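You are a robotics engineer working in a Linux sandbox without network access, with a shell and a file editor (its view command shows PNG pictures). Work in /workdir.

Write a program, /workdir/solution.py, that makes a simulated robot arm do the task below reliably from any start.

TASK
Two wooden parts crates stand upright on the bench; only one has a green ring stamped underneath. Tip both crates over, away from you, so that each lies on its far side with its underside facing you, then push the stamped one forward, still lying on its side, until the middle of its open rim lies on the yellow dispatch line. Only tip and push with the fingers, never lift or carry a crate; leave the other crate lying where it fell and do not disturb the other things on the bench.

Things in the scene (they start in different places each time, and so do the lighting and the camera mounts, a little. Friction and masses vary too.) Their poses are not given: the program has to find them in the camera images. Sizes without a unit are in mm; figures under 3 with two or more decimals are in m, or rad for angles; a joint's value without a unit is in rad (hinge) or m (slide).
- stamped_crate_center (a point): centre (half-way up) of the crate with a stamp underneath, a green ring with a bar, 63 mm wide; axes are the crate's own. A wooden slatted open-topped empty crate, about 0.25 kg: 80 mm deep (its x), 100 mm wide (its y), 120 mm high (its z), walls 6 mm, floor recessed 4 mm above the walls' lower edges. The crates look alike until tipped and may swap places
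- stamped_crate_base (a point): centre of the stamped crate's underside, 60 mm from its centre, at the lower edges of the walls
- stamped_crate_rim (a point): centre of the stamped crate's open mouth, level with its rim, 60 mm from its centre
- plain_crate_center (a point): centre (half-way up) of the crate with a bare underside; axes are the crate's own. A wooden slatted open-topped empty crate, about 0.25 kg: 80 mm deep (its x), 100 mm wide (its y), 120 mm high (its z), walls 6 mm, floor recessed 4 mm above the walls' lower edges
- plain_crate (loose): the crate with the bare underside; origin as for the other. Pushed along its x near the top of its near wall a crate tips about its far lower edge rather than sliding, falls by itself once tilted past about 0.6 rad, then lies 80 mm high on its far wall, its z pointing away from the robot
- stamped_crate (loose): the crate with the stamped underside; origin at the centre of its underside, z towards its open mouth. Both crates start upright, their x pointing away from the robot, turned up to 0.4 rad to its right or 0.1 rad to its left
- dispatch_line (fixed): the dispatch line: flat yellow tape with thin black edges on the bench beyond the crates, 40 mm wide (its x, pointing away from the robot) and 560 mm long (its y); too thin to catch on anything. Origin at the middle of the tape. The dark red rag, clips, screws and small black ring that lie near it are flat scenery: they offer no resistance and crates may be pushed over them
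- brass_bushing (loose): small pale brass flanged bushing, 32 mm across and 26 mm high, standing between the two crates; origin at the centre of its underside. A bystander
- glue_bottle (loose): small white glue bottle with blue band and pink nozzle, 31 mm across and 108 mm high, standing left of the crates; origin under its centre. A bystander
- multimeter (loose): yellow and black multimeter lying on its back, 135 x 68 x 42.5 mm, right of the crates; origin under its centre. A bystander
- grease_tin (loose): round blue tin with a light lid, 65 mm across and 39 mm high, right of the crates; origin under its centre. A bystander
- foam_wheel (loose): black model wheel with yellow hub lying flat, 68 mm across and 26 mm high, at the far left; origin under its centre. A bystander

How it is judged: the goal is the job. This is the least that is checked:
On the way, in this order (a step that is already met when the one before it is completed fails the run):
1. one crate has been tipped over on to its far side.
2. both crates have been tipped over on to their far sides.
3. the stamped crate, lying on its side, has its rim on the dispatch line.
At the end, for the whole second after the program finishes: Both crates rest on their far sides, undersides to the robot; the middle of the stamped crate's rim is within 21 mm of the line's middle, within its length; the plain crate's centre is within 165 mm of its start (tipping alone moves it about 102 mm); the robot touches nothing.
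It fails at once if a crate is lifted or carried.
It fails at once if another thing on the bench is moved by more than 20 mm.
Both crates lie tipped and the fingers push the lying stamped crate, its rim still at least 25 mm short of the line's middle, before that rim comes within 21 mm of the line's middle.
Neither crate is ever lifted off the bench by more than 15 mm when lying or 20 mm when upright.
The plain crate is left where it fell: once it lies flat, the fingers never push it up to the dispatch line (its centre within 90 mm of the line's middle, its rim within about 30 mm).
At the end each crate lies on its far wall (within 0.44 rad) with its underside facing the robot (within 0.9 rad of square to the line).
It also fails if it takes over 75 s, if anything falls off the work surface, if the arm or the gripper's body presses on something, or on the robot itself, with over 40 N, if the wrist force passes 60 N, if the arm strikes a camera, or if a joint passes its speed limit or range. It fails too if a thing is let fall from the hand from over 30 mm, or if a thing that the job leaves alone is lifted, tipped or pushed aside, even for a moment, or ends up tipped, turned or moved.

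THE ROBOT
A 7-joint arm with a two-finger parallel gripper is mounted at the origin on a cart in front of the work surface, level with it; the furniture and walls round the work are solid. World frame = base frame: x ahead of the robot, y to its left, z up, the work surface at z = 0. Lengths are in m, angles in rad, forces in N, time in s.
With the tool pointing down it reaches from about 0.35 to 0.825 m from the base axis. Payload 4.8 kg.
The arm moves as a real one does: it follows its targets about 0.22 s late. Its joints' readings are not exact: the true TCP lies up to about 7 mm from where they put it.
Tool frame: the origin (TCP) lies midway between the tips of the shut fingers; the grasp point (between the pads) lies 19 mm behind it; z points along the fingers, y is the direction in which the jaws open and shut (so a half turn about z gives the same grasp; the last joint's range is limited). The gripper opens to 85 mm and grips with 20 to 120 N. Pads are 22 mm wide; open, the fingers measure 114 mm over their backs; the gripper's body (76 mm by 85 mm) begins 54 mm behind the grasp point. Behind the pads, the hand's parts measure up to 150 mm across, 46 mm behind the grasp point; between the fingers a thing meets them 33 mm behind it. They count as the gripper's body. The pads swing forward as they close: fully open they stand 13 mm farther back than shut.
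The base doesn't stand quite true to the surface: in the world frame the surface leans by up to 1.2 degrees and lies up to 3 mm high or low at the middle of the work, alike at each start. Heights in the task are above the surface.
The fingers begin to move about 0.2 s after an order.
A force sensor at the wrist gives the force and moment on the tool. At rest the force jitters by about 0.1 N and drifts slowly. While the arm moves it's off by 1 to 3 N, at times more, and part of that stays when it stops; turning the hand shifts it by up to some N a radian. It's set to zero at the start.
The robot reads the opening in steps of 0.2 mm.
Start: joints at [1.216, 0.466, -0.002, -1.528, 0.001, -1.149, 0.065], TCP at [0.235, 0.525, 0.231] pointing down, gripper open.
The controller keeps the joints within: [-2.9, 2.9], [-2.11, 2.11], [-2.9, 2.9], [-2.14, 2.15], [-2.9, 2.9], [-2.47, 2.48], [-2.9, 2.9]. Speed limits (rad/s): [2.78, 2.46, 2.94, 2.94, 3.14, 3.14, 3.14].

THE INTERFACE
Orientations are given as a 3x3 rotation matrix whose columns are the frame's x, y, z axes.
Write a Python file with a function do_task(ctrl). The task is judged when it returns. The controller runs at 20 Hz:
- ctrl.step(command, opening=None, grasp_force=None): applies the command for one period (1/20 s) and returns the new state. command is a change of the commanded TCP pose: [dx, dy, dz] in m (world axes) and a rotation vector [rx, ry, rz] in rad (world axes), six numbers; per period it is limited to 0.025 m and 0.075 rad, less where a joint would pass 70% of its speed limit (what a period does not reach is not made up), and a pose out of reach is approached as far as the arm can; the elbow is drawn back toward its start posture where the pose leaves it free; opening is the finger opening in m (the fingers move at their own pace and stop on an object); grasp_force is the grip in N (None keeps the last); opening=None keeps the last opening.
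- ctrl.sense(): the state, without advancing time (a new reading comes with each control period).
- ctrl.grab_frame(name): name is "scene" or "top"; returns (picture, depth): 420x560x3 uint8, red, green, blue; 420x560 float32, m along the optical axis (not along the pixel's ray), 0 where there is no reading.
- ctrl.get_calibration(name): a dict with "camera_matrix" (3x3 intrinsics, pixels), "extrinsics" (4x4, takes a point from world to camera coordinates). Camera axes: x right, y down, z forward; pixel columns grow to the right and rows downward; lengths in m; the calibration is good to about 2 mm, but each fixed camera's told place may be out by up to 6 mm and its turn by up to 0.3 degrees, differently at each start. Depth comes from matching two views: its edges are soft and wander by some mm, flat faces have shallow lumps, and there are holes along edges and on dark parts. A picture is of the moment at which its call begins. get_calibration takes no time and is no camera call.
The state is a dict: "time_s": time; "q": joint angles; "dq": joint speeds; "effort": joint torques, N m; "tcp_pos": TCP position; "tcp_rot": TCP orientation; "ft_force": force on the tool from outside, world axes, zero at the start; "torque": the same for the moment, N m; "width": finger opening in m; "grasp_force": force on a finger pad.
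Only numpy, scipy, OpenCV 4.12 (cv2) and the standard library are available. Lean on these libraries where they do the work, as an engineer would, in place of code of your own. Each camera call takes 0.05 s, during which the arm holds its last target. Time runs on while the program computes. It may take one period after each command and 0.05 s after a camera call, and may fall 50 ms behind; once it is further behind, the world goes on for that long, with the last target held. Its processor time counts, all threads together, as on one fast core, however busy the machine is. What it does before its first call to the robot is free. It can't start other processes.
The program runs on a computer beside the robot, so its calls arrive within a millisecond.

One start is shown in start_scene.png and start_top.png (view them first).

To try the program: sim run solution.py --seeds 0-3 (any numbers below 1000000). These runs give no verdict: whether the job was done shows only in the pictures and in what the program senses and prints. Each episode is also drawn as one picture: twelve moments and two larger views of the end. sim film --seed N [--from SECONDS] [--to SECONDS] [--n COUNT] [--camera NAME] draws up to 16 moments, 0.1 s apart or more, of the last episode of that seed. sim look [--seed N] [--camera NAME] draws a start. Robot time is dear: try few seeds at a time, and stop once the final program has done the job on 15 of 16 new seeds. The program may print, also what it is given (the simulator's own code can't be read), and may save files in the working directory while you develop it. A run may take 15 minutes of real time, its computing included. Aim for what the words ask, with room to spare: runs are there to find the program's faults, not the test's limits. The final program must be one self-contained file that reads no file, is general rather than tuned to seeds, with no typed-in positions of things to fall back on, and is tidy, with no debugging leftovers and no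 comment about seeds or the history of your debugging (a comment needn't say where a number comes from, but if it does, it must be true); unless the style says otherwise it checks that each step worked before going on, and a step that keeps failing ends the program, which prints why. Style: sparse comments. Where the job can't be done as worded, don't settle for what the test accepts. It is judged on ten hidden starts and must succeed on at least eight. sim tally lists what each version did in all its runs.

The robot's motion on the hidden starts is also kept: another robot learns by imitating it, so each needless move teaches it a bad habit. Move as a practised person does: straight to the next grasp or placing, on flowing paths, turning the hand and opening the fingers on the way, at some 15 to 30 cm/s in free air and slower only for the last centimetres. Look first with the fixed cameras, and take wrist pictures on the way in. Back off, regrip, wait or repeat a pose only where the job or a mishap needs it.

View /workdir/start_scene.png

View /workdir/start_top.png

```bash
cd /workdir; ls -la; sim --help; sim run --help; sim look --help; sim film --help; nproc; python3 -c "import matplotlib; print(1)"
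```

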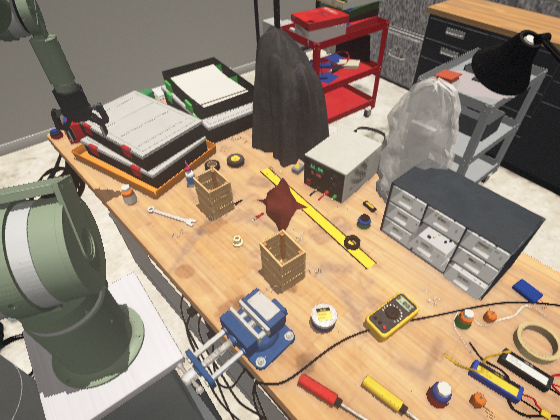

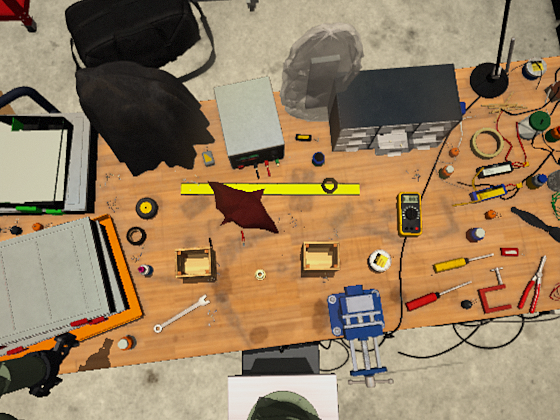

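```text
total 824
drwxr-xr-x  3 agent agent   4096 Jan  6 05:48 .
drwxr-xr-x 23 root  root    4096 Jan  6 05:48 ..
drwxr-xr-x  2 agent agent   4096 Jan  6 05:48 pics
-rw-r--r--  1 agent agent 416553 Jan  1  1970 start_scene.png
-rw-r--r--  1 agent agent 410817 Jan  1  1970 start_top.png
usage: sim [-h] {run,look,film,tally} ...

positional arguments:
  {run,look,film,tally}

options:
  -h, --help            show this help message and exit
usage: sim run [-h] [--seeds SEEDS] [--film] program

positional arguments:
  program

options:
  -h, --help     show this help message and exit
  --seeds SEEDS
  --film
usage: sim look [-h] [--seed SEED] [--camera CAMERA]

options:
  -h, --help       show this help message and exit
  --seed SEED
  --camera CAMERA
usage: sim film [-h] [--seed SEED] [--from START] [--to STOP] [--n N]
                [--camera CAMERA]

options:
  -h, --help       show this help message and exit
  --seed SEED
  --from START
  --to STOP
  --n N
  --camera CAMERA
4
Traceback (most recent call last):
  File "<string>", line 1, in <module>
    import matplotlib; print(1)
    ^^^^^^^^^^^^^^^^^
ModuleNotFoundError: No module named 'matplotlib'
```

```bash
cd /workdir; mkdir -p data; cat > cap.py <<'E'
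import numpy as np, pickle, os
def do_task(ctrl):
    d={}
    for n in("top","scene"):
        d[n]=(ctrl.grab_frame(n),ctrl.get_calibration(n))
    d['s']=ctrl.sense()
    k=len(os.listdir('data'))
    pickle.dump(d,open('data/c%d_%d.pkl'%(k,int(abs(d['top'][1]['extrinsics'][0,3])*1e6)),'wb'))
    if k==0: print(d['s'],d['top'][1],d['scene'][1])
E
sim run cap.py --seeds 0-7; ls data pics
```

```text
seed 0: ran (1.4 s)
  peaks (forces smoothed over 0.04 s; joint_speed as a share of its limit): {'wrist_N': 0.03, 'joint_speed': 0.0}
seed 1: ran (1.4 s)
  peaks (forces smoothed over 0.04 s; joint_speed as a share of its limit): {'wrist_N': 0.03, 'joint_speed': 0.0}
  printed:
    {'time_s': 0.1, 'q': array([ 1.21639472e+00,  4.66223222e-01, -1.53211163e-03, -1.52819050e+00,
            8.61967836e-04, -1.14869741e+00,  6.45991111e-02]), 'dq': array([ 1.81005803e-03, -1.83464628e-03,  1.23925888e-03, -3.14424641e-04,
           -1.70829321e-03,  4.03497082e-05, -1.59350741e-03]), 'effort': array([ 4.75502975e-01, -9.90974284e+01, -4.31697082e+00,  2.72321239e+01,
           -1.17794012e+00, -1.04726292e-02, -2.01884523e-02]), 'tcp_pos': array([0.23462834, 0.52442197, 0.23059272]), 'tcp_rot': array([[ 4.08385848e-01,  9.12809189e-01, -6.20186507e-04],
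           [ 9.12808132e-01, -4.08386319e-01, -1.38881938e-03],
           [-1.52100278e-03,  1.06289378e-06, -9.99998843e-01]]), 'ft_force': array([ 0.22580746, -0.02488496,  0.08059771]), 'torque': array([ 0.00660689, -0.00096872, -0.00034285]), 'grasp_force': 0.0, 'width': 0.085505} {'camera_matrix': array([[464.44039938,   0.        , 270.20680823],
           [  0.        , 464.44039938, 215.13108677],
           [  0.        ,   0.        ,   1.        ]]), 'extrinsics': array([[-0.01910426, -0.99978919,  0.00752371,  0.01835818],
           [-0.98566376,  0.01757157, -0.16780405,  0.57769947],
           [ 0.16763647, -0.01062162, -0.98579166,  1.30534935],
           [ 0.        ,  0.        ,  0.        ,  1.        ]])} {'camera_matrix': array([[359.37325072,   0.        , 284.49465857],
           [  0.        , 359.37325072, 214.08072703],
           [  0.        ,   0.        ,   1.        ]]), 'extrinsics': array([[ 0.79295251, -0.60926557,  0.0046678 , -0.47412688],
           [-0.42642225, -0.56042343, -0.70999271,  0.33980486],
           [ 0.43519006,  0.56100004, -0.70419356,  0.87784864],
           [ 0.        ,  0.        ,  0.        ,  1.        ]])}
seed 2: ran (1.4 s)
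  peaks (forces smoothed over 0.04 s; joint_speed as a share of its limit): {'wrist_N': 0.03, 'joint_speed': 0.0}
seed 3: ran (1.4 s)
  peaks (forces smoothed over 0.04 s; joint_speed as a share of its limit): {'wrist_N': 0.03, 'joint_speed': 0.0}
seed 4: ran (1.4 s)
  peaks (forces smoothed over 0.04 s; joint_speed as a share of its limit): {'wrist_N': 0.03, 'joint_speed': 0.0}
seed 5: ran (1.4 s)
  peaks (forces smoothed over 0.04 s; joint_speed as a share of its limit): {'wrist_N': 0.03, 'joint_speed': 0.0}
seed 6: ran (1.4 s)
  peaks (forces smoothed over 0.04 s; joint_speed as a share of its limit): {'wrist_N': 0.03, 'joint_speed': 0.0}
seed 7: ran (1.4 s)
  peaks (forces smoothed over 0.04 s; joint_speed as a share of its limit): {'wrist_N': 0.03, 'joint_speed': 0.0}
8 run
data:
c0_18358.pkl
c1_30433.pkl
c2_19859.pkl
c3_22986.pkl
c4_22159.pkl
c5_10888.pkl
c6_20745.pkl
c7_3164.pkl

pics:
```

```bash
cd /workdir; cat > v.py <<'E'
import numpy as np,pickle,glob,cv2
fs=sorted(glob.glob('data/c*'))
T=[];S=[];H=[]
def cloud(d,c):
    K=c['camera_matrix'];E=np.linalg.inv(c['extrinsics'])
    v,u=np.indices(d.shape)
    p=np.stack([(u-K[0,2])/K[0,0]*d,(v-K[1,2])/K[1,1]*d,d],-1)
    return p@E[:3,:3].T+E[:3,3]
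for f in fs:
    d=pickle.load(open(f,'rb'))
    (im,dep),c=d['top'];T.append(cv2.resize(im[140:350,110:440,::-1],None,fx=1.5,fy=1.5,interpolation=cv2.INTER_CUBIC))
    P=cloud(dep,c);h=cv2.applyColorMap(np.clip((P[...,2]+.02)/.16*255,0,255).astype('u1'),cv2.COLORMAP_TURBO);h[dep==0]=0
    H.append(cv2.resize(h[140:350,110:440],None,fx=1.5,fy=1.5,interpolation=cv2.INTER_NEAREST))
    print(np.linalg.inv(c['extrinsics'])[:3,3],np.linalg.inv(d['scene'][1]['extrinsics'])[:3,3])
    S.append(cv2.resize(d['scene'][0][0][130:340,110:440,::-1],None,fx=1.5,fy=1.5,interpolation=cv2.INTER_CUBIC))
for n,L in(('T',T),('S',S),('H',H)):
    cv2.imwrite(n+'.png',np.vstack([np.hstack(L[i:i+2]) for i in range(0,8,2)]))
E
python3 v.py
```

View /workdir/T.png

View /workdir/H.png

View /workdir/S.png

```text
[0.35094398 0.02206814 1.38360469] [ 0.13882945 -0.59090771  0.86164746]
[0.33704344 0.0146599  1.41242117] [ 0.11795813 -0.60956873  0.86752109]
[0.35232387 0.01421346 1.40743111] [ 0.12748558 -0.59787538  0.87179502]
[0.35114107 0.03277673 1.38804655] [ 0.12267438 -0.60930336  0.85895584]
[0.35315434 0.02026119 1.38022284] [ 0.13390518 -0.5870195   0.88325783]
[0.33516881 0.00184664 1.41109671] [ 0.1402491  -0.58132847  0.88429803]
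[0.32739449 0.02056642 1.41007656] [ 0.12956977 -0.58163861  0.8601525 ]
[0.35228364 0.03098048 1.38029784] [ 0.10876254 -0.60264747  0.85579943]
```

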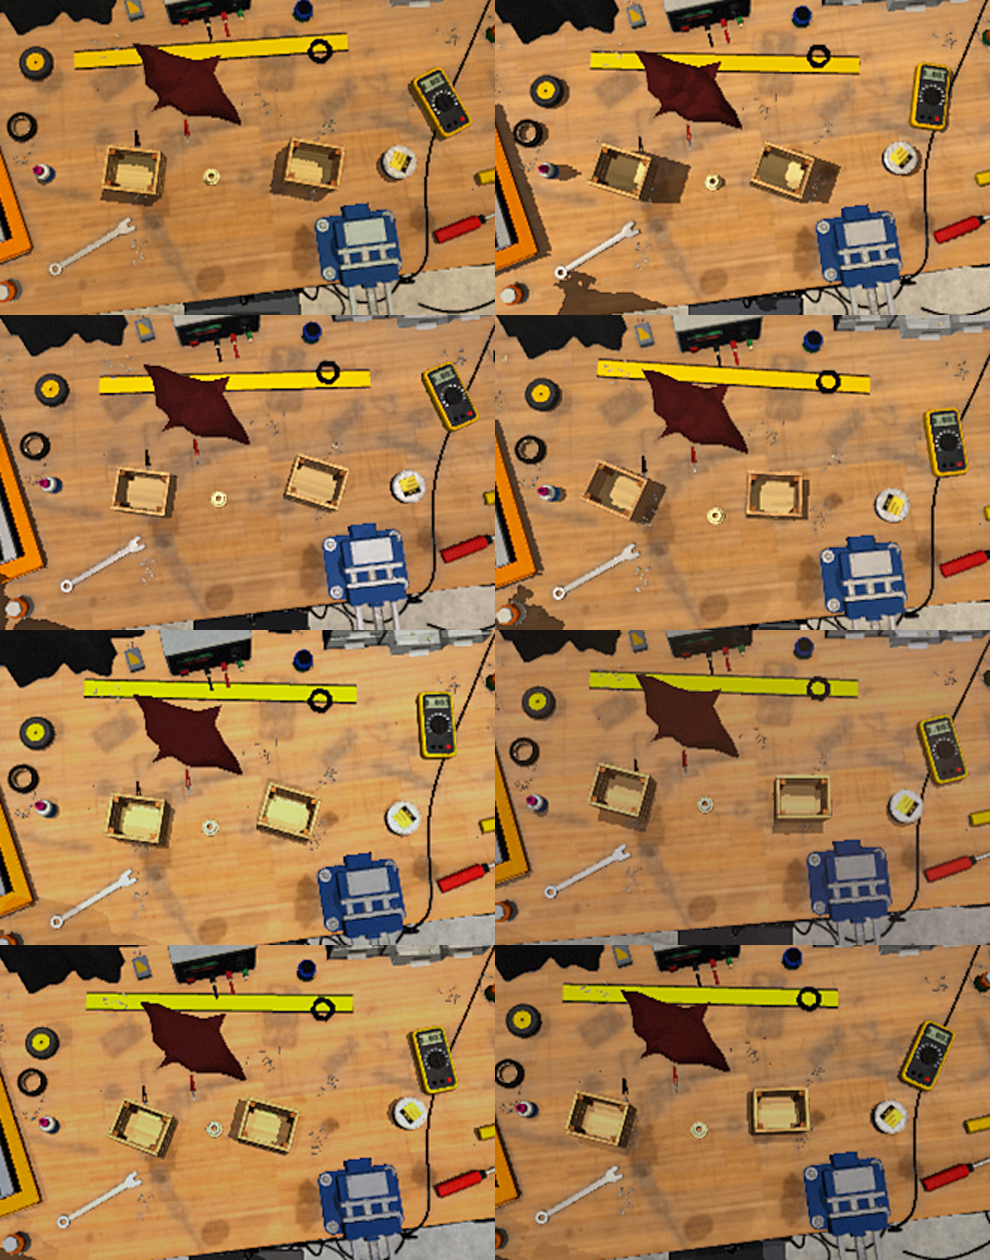

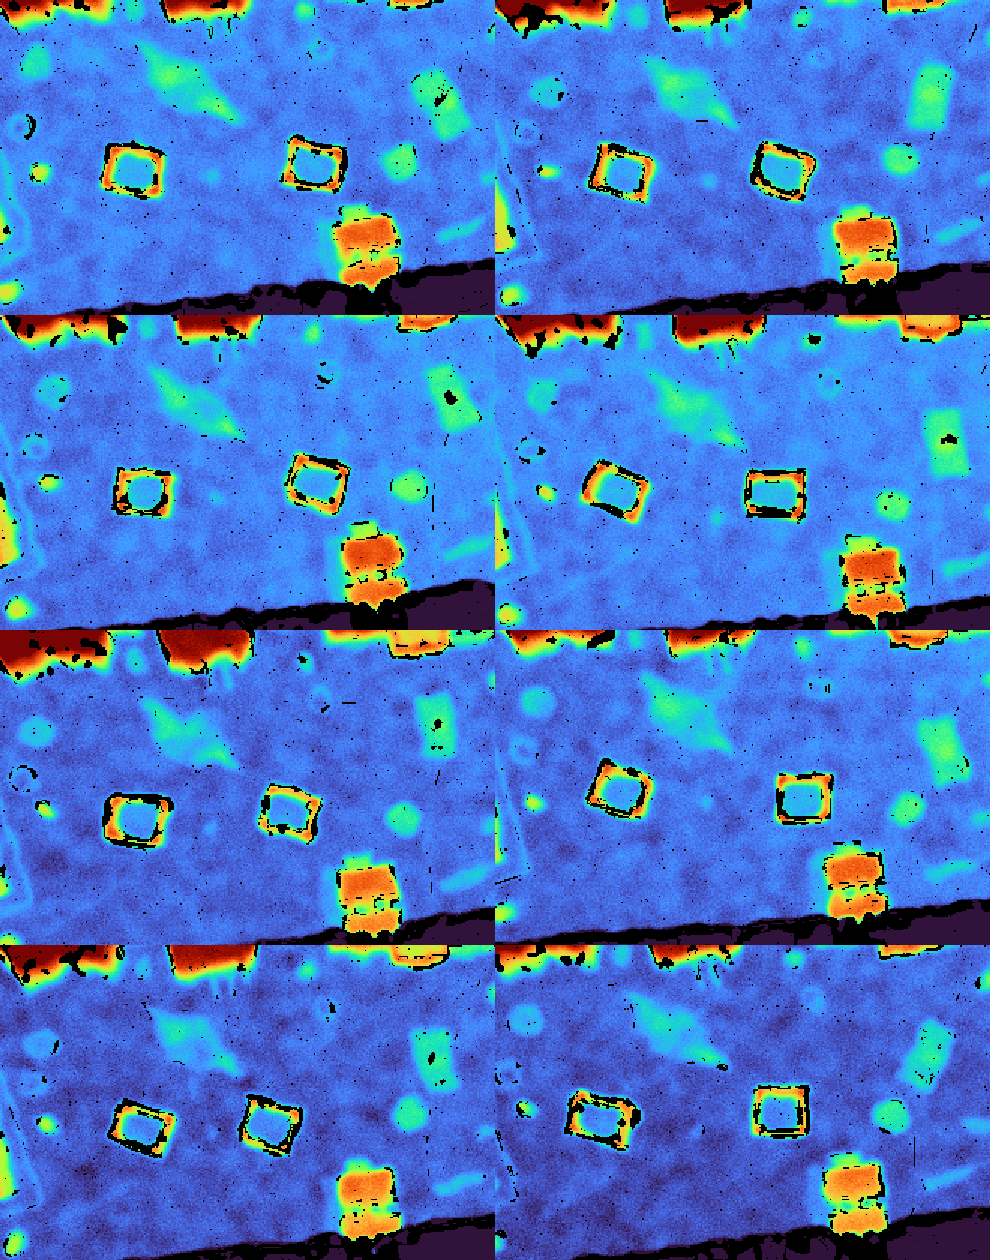

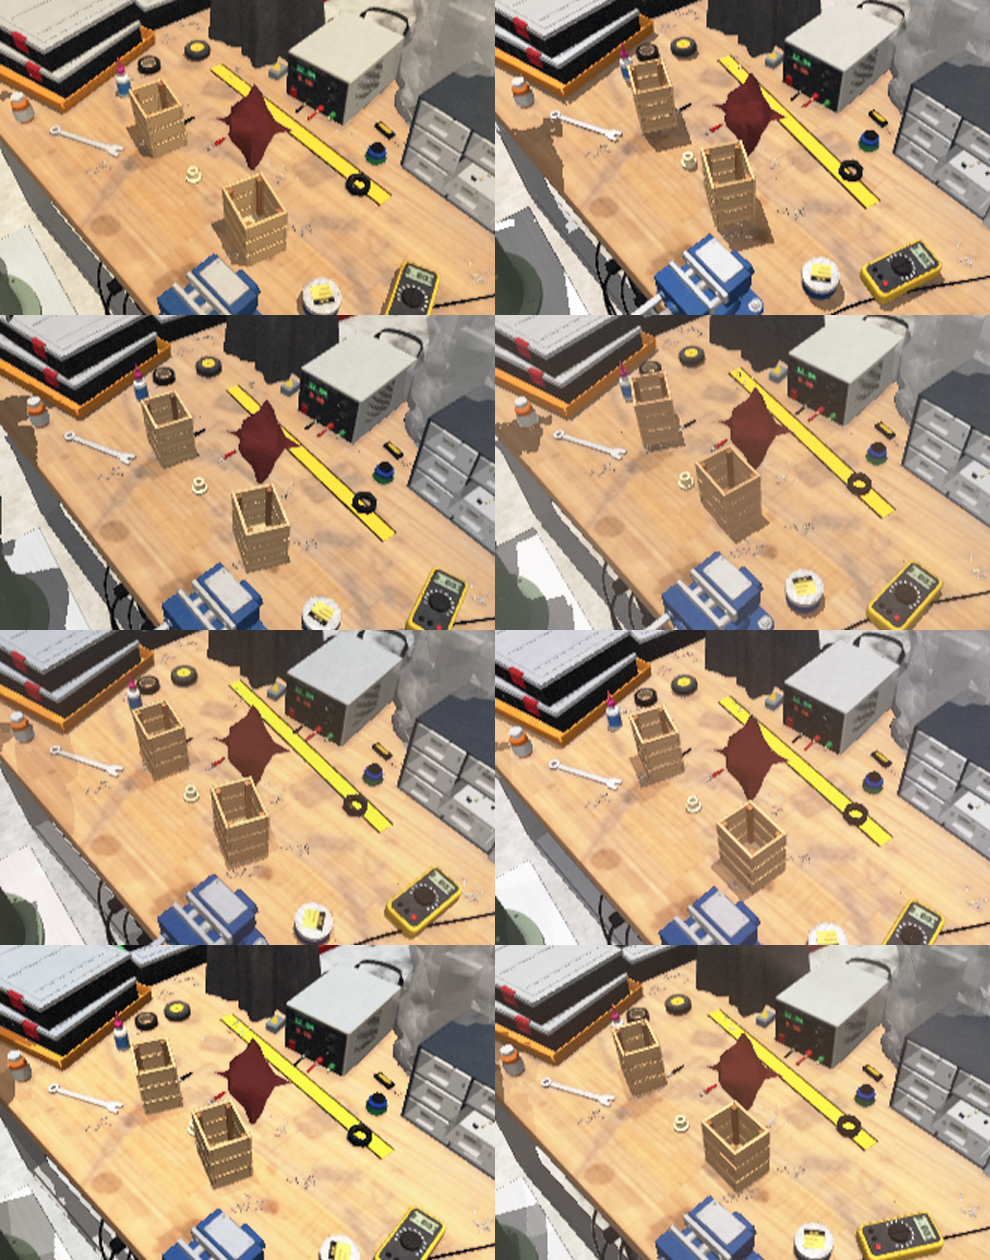

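```bash
cd /workdir; cat > v2.py <<'E'
import numpy as np,pickle,glob,cv2
from scipy import ndimage as ni
fs=sorted(glob.glob('data/c*'))
def cloud(d,c):
    K=c['camera_matrix'];E=np.linalg.inv(c['extrinsics'])
    v,u=np.indices(d.shape)
    p=np.stack([(u-K[0,2])/K[0,0]*d,(v-K[1,2])/K[1,1]*d,d],-1)
    return p@E[:3,:3].T+E[:3,3]
A=[]
for f in fs:
    d=pickle.load(open(f,'rb'))
    for n in('top','scene'):
        (im,dep),c=d[n];P=cloud(dep,c)
        m=(dep>0)&(P[...,0]>.35)&(P[...,0]<.8)&(abs(P[...,1])<.35)&(abs(P[...,2])<.02)
        q=P[m]
        for i in range(4):
            X=np.c_[q[:,0]-.55,q[:,1],np.ones(len(q))];co=np.linalg.lstsq(X,q[:,2],rcond=None)[0];r=q[:,2]-X@co;q=q[abs(r)<2.5*r.std()]
        print(n,co.round(4),r.std().round(4),end=' ')
        if n=='top':
            A.append(P[dep>0])
            hsv=cv2.cvtColor(im,cv2.COLOR_RGB2HSV)
            y=(hsv[...,0]>20)&(hsv[...,0]<40)&(hsv[...,1]>190)&(abs(P[...,2])<.02)&(P[...,0]>.68)&(P[...,0]<.85)&(abs(P[...,1])<.37)
            q=P[y];print('line',np.polyfit(q[:,1],q[:,0],1).round(3),np.percentile(q[:,1],[.3,99.7]).round(3))
            m=cv2.morphologyEx(((P[...,2]>.07)&(dep>0)&(P[...,0]>.39)&(P[...,0]<.6)&(abs(P[...,1])<.33)).astype('u1'),cv2.MORPH_CLOSE,np.ones((5,5)))
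            l,k=ni.label(m)
            for j in range(1,k+1):
                q=P[(l==j)&(P[...,2]>.07)&(dep>0)]
                if len(q)>50: print('   ',len(q),np.round(cv2.minAreaRect(q[:,:2].astype('f4')*1000)[0]),np.round(cv2.minAreaRect(q[:,:2].astype('f4')*1000)[1]),np.percentile(q[:,2],90).round(3))
    print()
P=np.vstack(A)
print('     ',' '.join('%3d'%(y*100) for y in np.arange(.6,-.4,-.03)))
for x in np.arange(.9,.15,-.02):
    s=P[abs(P[:,0]-x)<.01]
    print('%.2f '%x,' '.join('%3d'%(max(0,np.percentile(np.r_[0,s[abs(s[:,1]-y)<.015,2]],95)*1000)) for y in np.arange(.6,-.4,-.03)))
E
python3 v2.py
```

```text
top [0.0079 0.003  0.0061] 0.0043 line [-0.055  0.719] [-0.212  0.342]
    334 [ 471. -127.] [105.  85.] 0.106
    409 [468. 211.] [111.  84.] 0.107
scene [ 0.0047 -0.0007  0.0037] 0.0028 
top [0.0106 0.0001 0.0031] 0.0043 line [0.052 0.713] [-0.364  0.312]
    328 [483. 234.] [110.  84.] 0.104
    264 [474. -73.] [103.  89.] 0.102
scene [ 0.0067  0.0021 -0.0005] 0.003 
top [ 0.0027 -0.0087  0.0066] 0.0043 line [-0.007  0.699] [-0.366  0.304]
    369 [ 479. -131.] [104.  89.] 0.105
    185 [470. 218.] [68. 84.] 0.103
    108 [462. 170.] [42. 76.] 0.107
scene [ 0.0085 -0.0057 -0.0056] 0.0031 
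top [ 0.0077 -0.0022  0.0079] 0.0042 line [0.063 0.728] [-0.247  0.309]
    184 [500. 281.] [43. 79.] 0.108
    242 [479. -51.] [109.  84.] 0.11
    141 [469. 212.] [26. 78.] 0.105
scene [0.0028 0.0021 0.007 ] 0.0029 
top [ 0.0054 -0.0035  0.0002] 0.004 line [0.058 0.734] [-0.238  0.317]
    256 [478. -85.] [99. 85.] 0.099
    191 [478. 238.] [46. 82.] 0.106
    113 [463. 159.] [20. 84.] 0.104
scene [ 0.0075 -0.0014 -0.0009] 0.003 
top [ 0.0052 -0.0059  0.0033] 0.0045 line [0.016 0.722] [-0.246  0.311]
    176 [494. 251.] [49. 83.] 0.105
    120 [477. 185.] [31. 86.] 0.104
    263 [ 483. -129.] [ 88. 101.] 0.103
scene [ 0.0084 -0.0031  0.0078] 0.0028 
top [ 0.0079 -0.0032 -0.0029] 0.0045 line [0.039 0.734] [-0.226  0.329]
    101 [483. 234.] [34. 72.] 0.1
    80 [482. 161.] [56. 31.] 0.102
scene [ 0.0053 -0.0052 -0.001 ] 0.0028 
top [ 0.0112 -0.0018 -0.0034] 0.0044 line [0.035 0.729] [-0.224  0.337]
    233 [484. -91.] [93. 86.] 0.1
    111 [488. 285.] [31. 76.] 0.103
    146 [462. 200.] [30. 83.] 0.096
scene [ 0.0084 -0.0029 -0.0011] 0.0029 
       60  56  53  50  47  44  41  38  35  32  29  26  23  20  17  14  11   8   5   2   0  -3  -6  -9 -12 -15 -18 -21 -24 -27 -30 -33 -36 -39
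0.90  117 114 210 331 405 435 434 428 412 388 359 339 264 156 109 150 149 148 146 148 148  39  14 148  72 160 211 213 211 211 211 210 212 212
0.88  141  91 196 340 413 443 445 438 417 389 360 341 296 177  40 148 149 147 147 148 148  52  20  22  18 139 210 211 211 213 211 212 211 211
0.86  151  87 120 288 402 440 445 439 421 384 348 321 267 138  26 146 147 149 149 150 149 109  19  23  21  20 209 210 210 212 211 213 211 210
0.84  156  88  19 237 377 429 437 429 415 385 348 296  88  25  19 145 149 148 150 150 148 134  13  15  14  18 208 209 209 210 209 210 209 208
0.82  154  89  14  85 333 413 418 406 399 380 333 266  84  33  18 145 149 150 150 149 149 141  12  14  29  27 201 202 202 200 201 204 198 193
0.80  155  93  11  16 223 364 377 369 366 342 295 222  27  33  15 140 149 150 148 147 144 123  14  14  45  41  12  16  21  13 106 108 108 105
0.78  155  92  10  10  22 247 303 307 291 238 172 124  17  27   9 132 144 143 142 137 124  13  15  14  42  37  11  15  15  12 103 109 108  81
0.76  158  91   9   8   9 100 149  14  11   8  10  14  14  14  11  52 114 123  42  27  14  10  14  11  13  13  14  14  13  11  12  12  14  12
0.74  158  87  11   8   7   9  12  11  14  12  12  14  14  20  19  12   9   9  22  21  14   9  11  10  11  19  20  12  11  12  12  14  15  13
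0.72  158  87  11   9   9  15  28  21  13  15  12  11  12  25  32  23  12  10  11  14  13   8   9  10  15  21  20  13  12  11  11  15  16  28
0.70  156  88  14  13  10  20  34  32  16  14  15  11  11  15  38  36  26  21  16  15  13   9  10  11  13  21  22  13  14  12  11  13  31  43
0.68  154  90  12  13  10  26  35  29  22   9  11  11  10  12  37  44  39  35  22  13  12  12  13  10  13  15  17  12  13  13  12  13  37  42
0.66  149  90  11   9   9  20  30  26  14  11   7   9  10  14  37  47  44  38  28  12  10  14  10  11  10  10  11  12  12  11  10  12  38  44
0.64   89  84  25  19  10  12  22  24   9  12   8   9  11  13  30  43  38  32  29  19  10  11  10  10   9  10  11  11  12  11  11  20  43  47
0.62   65  95  56  20   9   9  10  11   9  10   8   9  10   9  15  29  33  32  36  32   9  11  10  10   9  11  11  12  13  10   9  27  46  47
0.60  142 152 146  21  11  16  12   8   9   8   9   9  11  11  11  20  24  37  46  45  14   9  10  11  11  12  11  12  12  11   9  21  42  49
0.58  156 158 157 136  16  21  22   9  10   9  10   9  11  10  10   7  13  22  36  41  22   9  10  13  13  11  13  12  11  10   9  21  43  52
0.56  158 159 159 148  18  19  22  10  11  10  15  16  11  10   9   8  11  10   9  17  12  10  10  13  13  12  13  12  10  10  11  16  36  44
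0.54  158 159 160 150  18  14  14  10  10  10  22  76  34  20  10   8  10  10   9   8  11  15  33  44  36  21  18  10  10  11  12  13  32  42
0.52  162 160 159 152  18  11  13  15   8   9  41 104 105  79  67  13   9   7  10   9  60  94  95 108  97  91  82  13   9  15  37  32  18  31
0.50  160 160 160 154  75  15  22  68  36  10  94  93 103  93 102  96  10   8   9   9  73  54  77 100  93  83 100  14  12  31  45  43  28  12
0.48  159 160 160 154 136  17  34  72  23  17  98  93  93  85  94  97   8  11  17   8  31  44  31  88  91  28  91  13  17  47  49  48  41  12
0.46  157 157 157 154 144  18  21  64   9  15  94 104 100  81  85  85   8  13  21  10  65  85  48  97  78  42  87  12  26  45  49  47  38  12
0.44  156 156 158 157 146  19   8   9   8  11  12  73 107  98  98  88   7   9  23  10  75  74  82 106  94 103  83  13  11  34  36  36  16  10
0.42  157 158 161 158 149  56  12   7  10  11   7  11  35  69  93  60   8   9  12   7   8  31  35  65  51  82  16  14  14  11  12  12  14  11
0.40  158 158 159 158 152  70  17   6  11  11   7  10  10   7   9  11   8   8   9   7   7   8  12  11   9   9  38  58  58  19  13  11  11  11
0.38  159 158 158 156 153  77  17   7   8   9   9  10  14  10  10   9   9   9   7   7   7   9  11  11  11  19  79 100 107  95  29   9  12  10
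0.36  159 159 158 157 155 107  17   9   7   6   7  11  14  10   9   9   9   9   7   6   8  11  11  11  10  27 110 114 114 109  44   9  13  24
0.34  158 158 156 155 152 118  17   9   6   6   9  11  11   9   7   9   9   7   8   8   9  10  11  12   9  37 110 114 113 108  44  10  17  30
0.32  156 156 155 147  68  19  14   6   8  11   8   9  10   7   5   8   9   6   8   9   9   9  10  10  12  23 103 104 104  95  39   9  12  17
0.30  148 137 122 329 313  14   7   7  10  10   5   9   9   5   5   7   8   8   9  10   8   8   9  12  13  22  88  94 100  97  42  11  11  10
0.28  117  31 260 341 337  40   9   8   9   8   5   8  10   6   7   8   8   8   7   9   9  10  11  13  11  20 100 106 107 107  53  11   9   5
0.26  199  72 443 517 405  73  60   6   6   8   6   9   7   7   7   6   7   8   8   9   8   8   9  12   9  18 102 105 104  95  22   0   0   0
0.24   45  14   6 535 530  70  54   7   7   8   6  10   8   6   6   4   6   6   6   4   3   1   2   0   0   0  58  72  77  18   0   0   0   0
0.22   17   6   7 515 536  16   6   6   6   5   6   9   6   6   5   4   0   0   0   0   0   0   0   0   0   0   0   0   0   0   0   0   0   0
0.20    7   6 393 464 380   2   2   3   1   0   0   0   0   0   0   0   0   0   0   0   0   0   0   0   0   0   0   0  21   0   0   0   0   0
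0.18    5 329 360 341  56 653 679 684   0   0   0   0   0   0   0   0   0   0   0   0   0   0   0   0   0   0   0   0  52  35   0   0   0   0
0.16  267 321 347 188 548 331 597 702 699   0   0   0   0   0   0   0   0   0   0   0   0   0   0   0   0   0   0  63  82  60   0   0   0   0
```

```bash
cd /workdir; cat > solution.py <<'E'
"""Tip two crates over, find the stamped one and push it to the dispatch line."""
from dataclasses import dataclass

import cv2
import numpy as np
from scipy.interpolate import BPoly
from scipy.optimize import least_squares
from scipy.spatial.transform import Rotation

DT = 0.05
DEPTH, WIDTH, HEIGHT, WALL, RECESS = 0.080, 0.100, 0.120, 0.006, 0.004
LINE_LENGTH, LINE_WIDTH = 0.560, 0.040
WORK_LO, WORK_HI = np.array([0.33, -0.40]), np.array([0.83, 0.42])

OPENING = 0.050
PAD_HALF = 0.011
PAD_SETBACK = 0.004
TIP_HEIGHT, TIP_ANGLE = 0.098, 0.80
PUSH_HEIGHT, PUSH_TILT = 0.035, 0.30
TURN_RADIUS = 0.28
STANDOFF = 0.020
FAST, SLOW, ACCEL, TURN_RATE = 0.28, 0.07, 0.7, 1.1
FORCE_LIMIT = 25.0
ATTEMPTS = 3


class Failure(Exception):
    pass


def heading(yaw):
    return np.array([np.cos(yaw), np.sin(yaw)])


def axes(yaw):
    return np.column_stack([heading(yaw), heading(yaw + np.pi / 2)])


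@dataclass
class Crate:
    xy: np.ndarray
    yaw: float

    def ahead(self, distance):
        return self.xy + distance * heading(self.yaw)

    def local(self, points):
        return (points[..., :2] - self.xy) @ axes(self.yaw)


class View:
    """One camera frame as a point cloud, with heights above the bench."""

    def __init__(self, ctrl, name, bench=None):
        self.rgb, self.depth = ctrl.grab_frame(name)
        calibration = ctrl.get_calibration(name)
        self.K = np.asarray(calibration["camera_matrix"])
        self.extrinsics = np.asarray(calibration["extrinsics"])
        pose = np.linalg.inv(self.extrinsics)
        self.eye, self.unproject = pose[:3, 3], pose[:3, :3] @ np.linalg.inv(self.K)
        self.bench = self.fit_bench() if bench is None else bench

    def project(self, points):
        p = (points @ self.extrinsics[:3, :3].T + self.extrinsics[:3, 3]) @ self.K.T
        return p[..., :2] / p[..., 2:]

    def patch(self, lo, hi):
        """Rays, depths and colours of the pixels that look at a part of the bench."""
        corners = [[x, y, z] for x in (lo[0], hi[0]) for y in (lo[1], hi[1]) for z in (0, HEIGHT)]
        pixels = self.project(np.array(corners))
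        u0, v0 = np.maximum(pixels.min(0), 0).astype(int)
        u1, v1 = np.minimum(pixels.max(0), self.depth.shape[::-1]).astype(int)
        v, u = np.mgrid[v0:v1, u0:u1]
        rays = np.dstack([u, v, np.ones_like(u)]) @ self.unproject.T
        return rays, self.depth[v0:v1, u0:u1], self.rgb[v0:v1, u0:u1]

    def world_points(self, lo, hi):
        rays, depth, _ = self.patch(lo, hi)
        points = self.eye + rays * depth[..., None]
        return points[(depth > 0) & np.all((points[..., :2] > lo) & (points[..., :2] < hi), -1)]

    def cloud(self, lo, hi):
        points = self.world_points(lo, hi)
        points[:, 2] -= level(self.bench, points)
        return points

    def fit_bench(self):
        points = self.world_points(WORK_LO, WORK_HI)[::5]
        design = np.c_[points[:, :2], np.ones(len(points))]
        plane = np.zeros(3)
        for band in (0.025, 0.012, 0.008, 0.008):
            near = np.abs(design @ plane - points[:, 2]) < band
            plane = np.linalg.lstsq(design[near], points[near, 2], rcond=None)[0]
        return plane


def level(bench, points):
    return points[..., :2] @ bench[:2] + bench[2]


def outline_distance(local, half):
    q = np.abs(local) - half
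    return np.linalg.norm(np.maximum(q, 0), axis=-1) + np.minimum(q.max(-1), 0)


def find_upright(views):
    """Upright crates, best match first: rectangular rings of walls with nothing in or around them."""
    cell = 0.005
    half = np.array([DEPTH - WALL, WIDTH - WALL]) / 2
    points = np.vstack([view.cloud(WORK_LO, WORK_HI) for view in views])
    points = points[(points[:, 2] > 0.06) & (points[:, 2] < HEIGHT + 0.02)]
    index = ((points[:, :2] - WORK_LO) / cell).astype(int)
    grid = np.zeros(((WORK_HI - WORK_LO) / cell).astype(int) + 1, np.float32)
    grid[index[:, 0], index[:, 1]] = 1
    offsets = np.dstack(np.mgrid[-17:18, -17:18]) * cell
    yaws = np.arange(-0.6, 0.35, 0.1)
    scores = []
    for yaw in yaws:
        distance = outline_distance(offsets @ axes(yaw), half)
        ring = np.abs(distance) < 0.006
        clear = (np.abs(distance) > 0.014) & (distance < 0.028)
        kernel = ring / ring.sum() - 1.5 * clear / clear.sum()
        scores.append(cv2.filter2D(grid, -1, kernel, borderType=cv2.BORDER_CONSTANT))
    scores = np.array(scores)
    crates = []
    while scores.max() > 0.4 and len(crates) < 2:
        k, i, j = np.unravel_index(scores.argmax(), scores.shape)
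        scores[:, max(i - 16, 0):i + 17, max(j - 16, 0):j + 17] = 0
        guess = Crate(WORK_LO + (np.array([i, j]) + 0.5) * cell, yaws[k])
        walls = points[outline_distance(guess.local(points), half) < 0.02]
        fit = least_squares(lambda p: outline_distance(Crate(p[:2], p[2]).local(walls), half),
                            [*guess.xy, guess.yaw], loss="soft_l1", f_scale=0.003,
                            x_scale=[1, 1, 20], ftol=1e-4)
        crates.append(Crate(fit.x[:2], fit.x[2]))
    return crates
E
cat > t1.py <<'E'
import numpy as np,pickle,glob,cv2,time
from solution import *
class C:
    def __init__(s,d): s.d=d
    def grab_frame(s,n): return s.d[n][0]
    def get_calibration(s,n): return s.d[n][1]
def draw(v,c,dims,S=5,R=45):
    L,W,H=dims
    ctr=v.project(np.r_[c.xy,H/2]).astype(int)
    im=cv2.resize(v.rgb[ctr[1]-R:ctr[1]+R,ctr[0]-R:ctr[0]+R,::-1],None,fx=S,fy=S,interpolation=cv2.INTER_CUBIC)
    for z in(0,H):
        q=np.array([[1,1],[1,-1],[-1,-1],[-1,1]])*[L/2,W/2]@axes(c.yaw).T+c.xy
        p=(v.project(np.c_[q,level(v.bench,q)+z])-ctr+R+.5)*S
        for a in p: cv2.circle(im,tuple(a.astype(int)),2,(255,0,0) if z else (0,0,255),-1)
    return im
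if __name__=='__main__':
  rows=[]
  for f in sorted(glob.glob('data/c*')):
    c=C(pickle.load(open(f,'rb')));t=time.process_time()
    V=[View(c,'top'),View(c,'scene')]
    cr=sorted(find_upright(V),key=lambda c:-c.xy[1]);print(time.process_time()-t)
    for vs in(V,V[:1],V[1:]):
        print('  ',[(k.xy.round(3),round(k.yaw,2)) for k in sorted(find_upright(vs),key=lambda c:-c.xy[1])])
    rows.append(np.hstack([draw(v,k,(.08,.1,.12),4,35) for k in cr for v in V]))
  cv2.imwrite('o.png',np.vstack(rows[:5]))
E
python3 t1.py | sed 's/array//g;s/np.float64//g'
```

View /workdir/o.png

```text
0.11006145299999992
   [(([0.467, 0.201]), (-0.19)), (([ 0.473, -0.134]), (-0.22))]
   [(([0.466, 0.208]), (-0.17)), (([ 0.469, -0.125]), (-0.19))]
   [(([0.47 , 0.198]), (-0.13)), (([ 0.475, -0.136]), (-0.23))]
0.08946118199999997
   [(([0.477, 0.233]), (-0.32)), (([ 0.468, -0.07 ]), (-0.34))]
   [(([0.478, 0.23 ]), (-0.26)), (([ 0.472, -0.07 ]), (-0.38))]
   [(([0.474, 0.235]), (-0.36)), (([ 0.463, -0.069]), (-0.3))]
0.09307659199999985
   [(([0.465, 0.204]), (-0.14)), (([ 0.478, -0.125]), (-0.31))]
   [(([0.466, 0.197]), (-0.05)), (([ 0.478, -0.13 ]), (-0.3))]
   [(([0.465, 0.206]), (-0.16)), (([ 0.477, -0.124]), (-0.3))]
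0.07710685299999986
   [(([0.479, 0.245]), (-0.4)), (([ 0.471, -0.05 ]), (-0.01))]
   [(([0.483, 0.247]), (-0.35)), (([ 0.476, -0.047]), (0.01))]
   [(([0.476, 0.244]), (-0.43)), (([ 0.47 , -0.051]), (-0.02))]
0.08156435800000006
   [(([0.47 , 0.199]), (-0.16)), (([ 0.476, -0.085]), (-0.29))]
   [(([0.47 , 0.199]), (-0.2)), (([ 0.476, -0.08 ]), (-0.26))]
   [(([0.468, 0.2  ]), (-0.07)), (([ 0.476, -0.086]), (-0.32))]
0.08051691299999986
   [(([0.481, 0.218]), (-0.26)), (([ 0.476, -0.126]), (0.04))]
   [(([0.483, 0.219]), (-0.25)), (([ 0.477, -0.124]), (0.04))]
   [(([0.481, 0.218]), (-0.26)), (([ 0.476, -0.126]), (0.04))]
0.0937901219999997
   [(([0.464, 0.199]), (-0.35)), (([ 0.464, -0.042]), (-0.33))]
   [(([0.461, 0.199]), (-0.18)), (([ 0.463, -0.043]), (-0.35))]
   [(([0.466, 0.198]), (-0.39)), (([ 0.464, -0.042]), (-0.32))]
0.0887714540000002
   [(([0.468, 0.242]), (-0.27)), (([ 0.476, -0.092]), (0.01))]
   [(([0.47 , 0.242]), (-0.22)), (([ 0.48 , -0.088]), (-0.01))]
   [(([0.467, 0.242]), (-0.29)), (([ 0.474, -0.092]), (0.02))]
```

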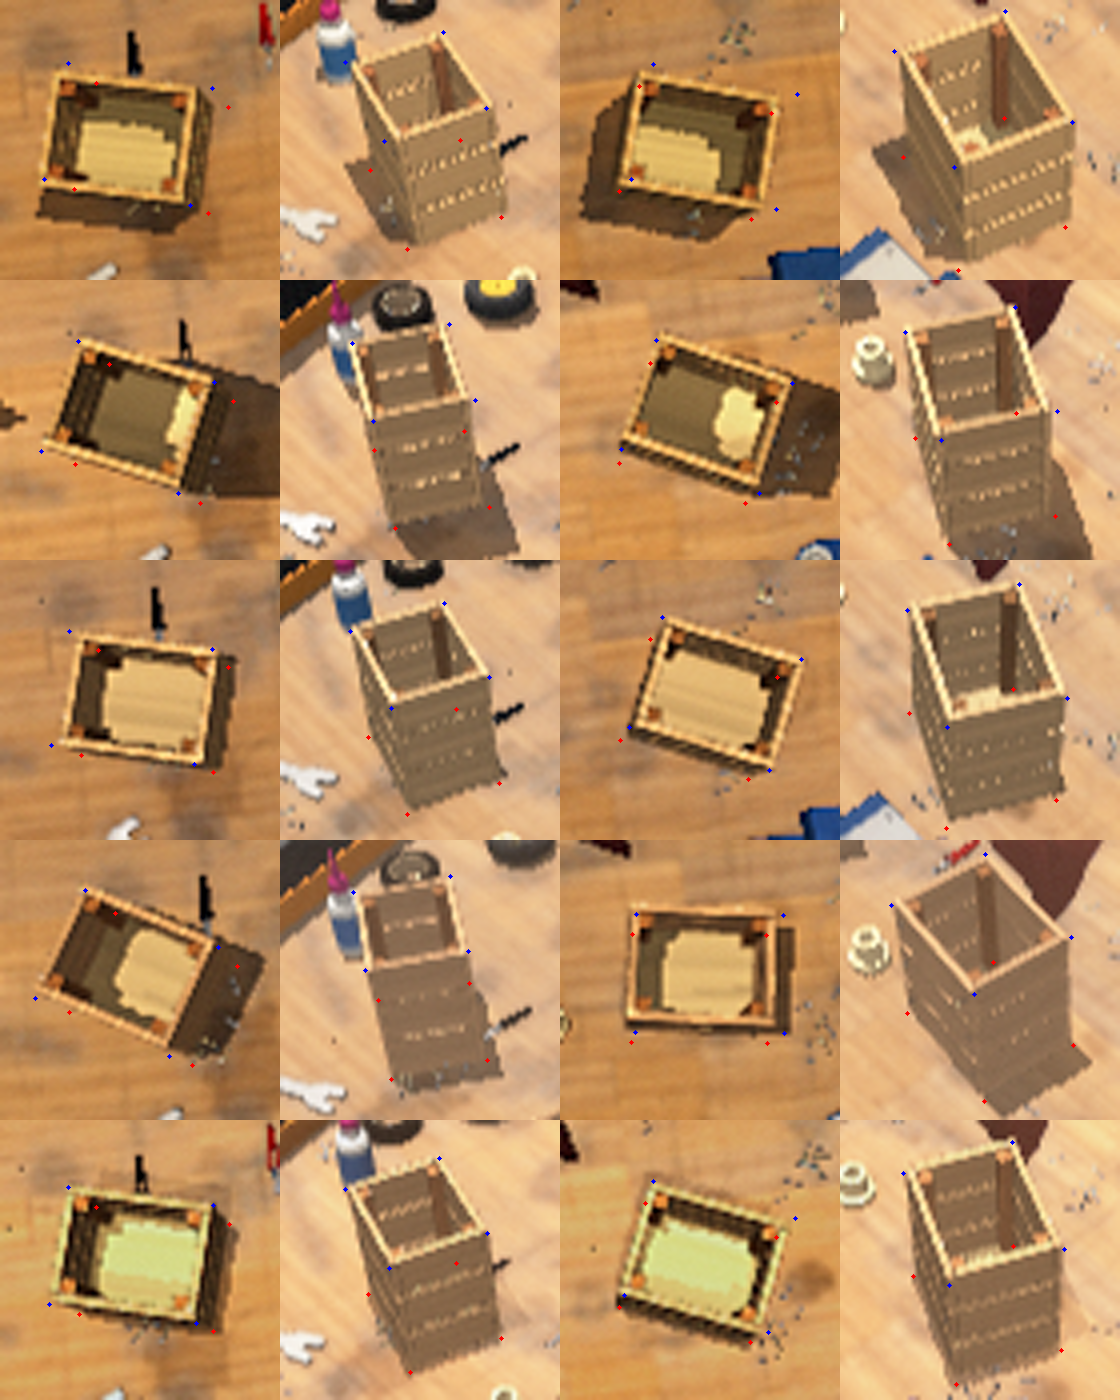

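```bash
cd /workdir; python3 - <<'E'
s=open('solution.py').read()
s=s.replace('''    def fit_bench(self):''','''    def rectify(self, xy, height):
        """The colour picture at the given places on a plane parallel to the bench."""
        pixels = self.project(np.dstack([xy, level(self.bench, xy) + height])).astype(np.float32)
        return cv2.remap(self.rgb, pixels, None, cv2.INTER_LINEAR)

    def fit_bench(self):''')
a=s.index('        guess = Crate(WORK_LO');
s=s[:a]+'''        guess = Crate(WORK_LO + (np.array([i, j]) + 0.5) * cell, yaws[k])
        fits = [snap_to_rim(view, guess) for view in views]
        crates.append(Crate(np.mean([f.xy for f in fits], 0), np.mean([f.yaw for f in fits])))
    return crates


def snap_to_rim(view, guess):
    """Refine an upright crate's pose on its rim, which shows as a bright ridge."""
    cell, reach = 0.0015, 10
    offsets = np.dstack(np.mgrid[-50:51, -50:51]) * cell
    distance = outline_distance(offsets[reach:-reach, reach:-reach], np.array([DEPTH - WALL, WIDTH - WALL]) / 2)
    ridge, flanks = np.exp(-(distance / 0.003) ** 2), np.exp(-(distance / 0.006) ** 2)
    kernel = (ridge / ridge.sum() - flanks / flanks.sum()).astype(np.float32)
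    best = (-np.inf, guess)
    for yaw in guess.yaw + np.arange(-0.24, 0.25, 0.02):
        picture = view.rectify(guess.xy + offsets @ axes(yaw).T, HEIGHT)
        grey = cv2.cvtColor(picture, cv2.COLOR_RGB2GRAY).astype(np.float32)
        _, score, _, (j, i) = cv2.minMaxLoc(cv2.matchTemplate(grey, kernel, cv2.TM_CCORR))
        if score > best[0]:
            best = (score, Crate(guess.xy + axes(yaw) @ (np.array([i, j]) - reach) * cell, yaw))
    return best[1]
'''
open('solution.py','w').write(s)
E
python3 t1.py | sed 's/array//g;s/np.float64//g'
```

View /workdir/o.png

```text
0.267257089
   [(([0.469, 0.204]), (-0.14)), (([ 0.473, -0.129]), (-0.2))]
   [(([0.466, 0.21 ]), (-0.14)), (([ 0.471, -0.124]), (-0.2))]
   [(([0.471, 0.2  ]), (-0.14)), (([ 0.476, -0.134]), (-0.2))]
0.23480378199999996
   [(([0.477, 0.235]), (-0.32)), (([ 0.471, -0.068]), (-0.38))]
   [(([0.481, 0.233]), (-0.32)), (([ 0.475, -0.07 ]), (-0.38))]
   [(([0.474, 0.237]), (-0.32)), (([ 0.468, -0.066]), (-0.38))]
0.22167614900000032
   [(([0.466, 0.204]), (-0.14)), (([ 0.48 , -0.124]), (-0.32))]
   [(([0.466, 0.199]), (-0.14)), (([ 0.479, -0.128]), (-0.32))]
   [(([0.468, 0.209]), (-0.14)), (([ 0.482, -0.121]), (-0.32))]
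0.20437020100000014
   [(([0.482, 0.246]), (-0.4)), (([ 0.476, -0.046]), (-0.05))]
   [(([0.484, 0.247]), (-0.4)), (([ 0.478, -0.045]), (-0.04))]
   [(([0.479, 0.244]), (-0.4)), (([ 0.473, -0.048]), (-0.06))]
0.2308544939999999
   [(([0.472, 0.202]), (-0.16)), (([ 0.477, -0.08 ]), (-0.32))]
   [(([0.472, 0.201]), (-0.16)), (([ 0.475, -0.08 ]), (-0.32))]
   [(([0.472, 0.202]), (-0.16)), (([ 0.478, -0.08 ]), (-0.32))]
0.22648617299999962
   [(([0.484, 0.22 ]), (-0.24)), (([ 0.478, -0.124]), (0.02))]
   [(([0.485, 0.22 ]), (-0.24)), (([ 0.479, -0.124]), (0.02))]
   [(([0.483, 0.22 ]), (-0.24)), (([ 0.478, -0.122]), (0.02))]
0.24653126499999978
   [(([0.465, 0.2  ]), (-0.38)), (([ 0.466, -0.04 ]), (-0.29))]
   [(([0.466, 0.199]), (-0.38)), (([ 0.465, -0.04 ]), (-0.28))]
   [(([0.466, 0.201]), (-0.38)), (([ 0.467, -0.039]), (-0.28))]
0.25579978800000003
   [(([0.47 , 0.245]), (-0.26)), (([ 0.48, -0.09]), (0.01))]
   [(([0.471, 0.244]), (-0.26)), (([ 0.483, -0.09 ]), (0.02))]
   [(([0.468, 0.245]), (-0.26)), (([ 0.478, -0.089]), (-0.0))]
```

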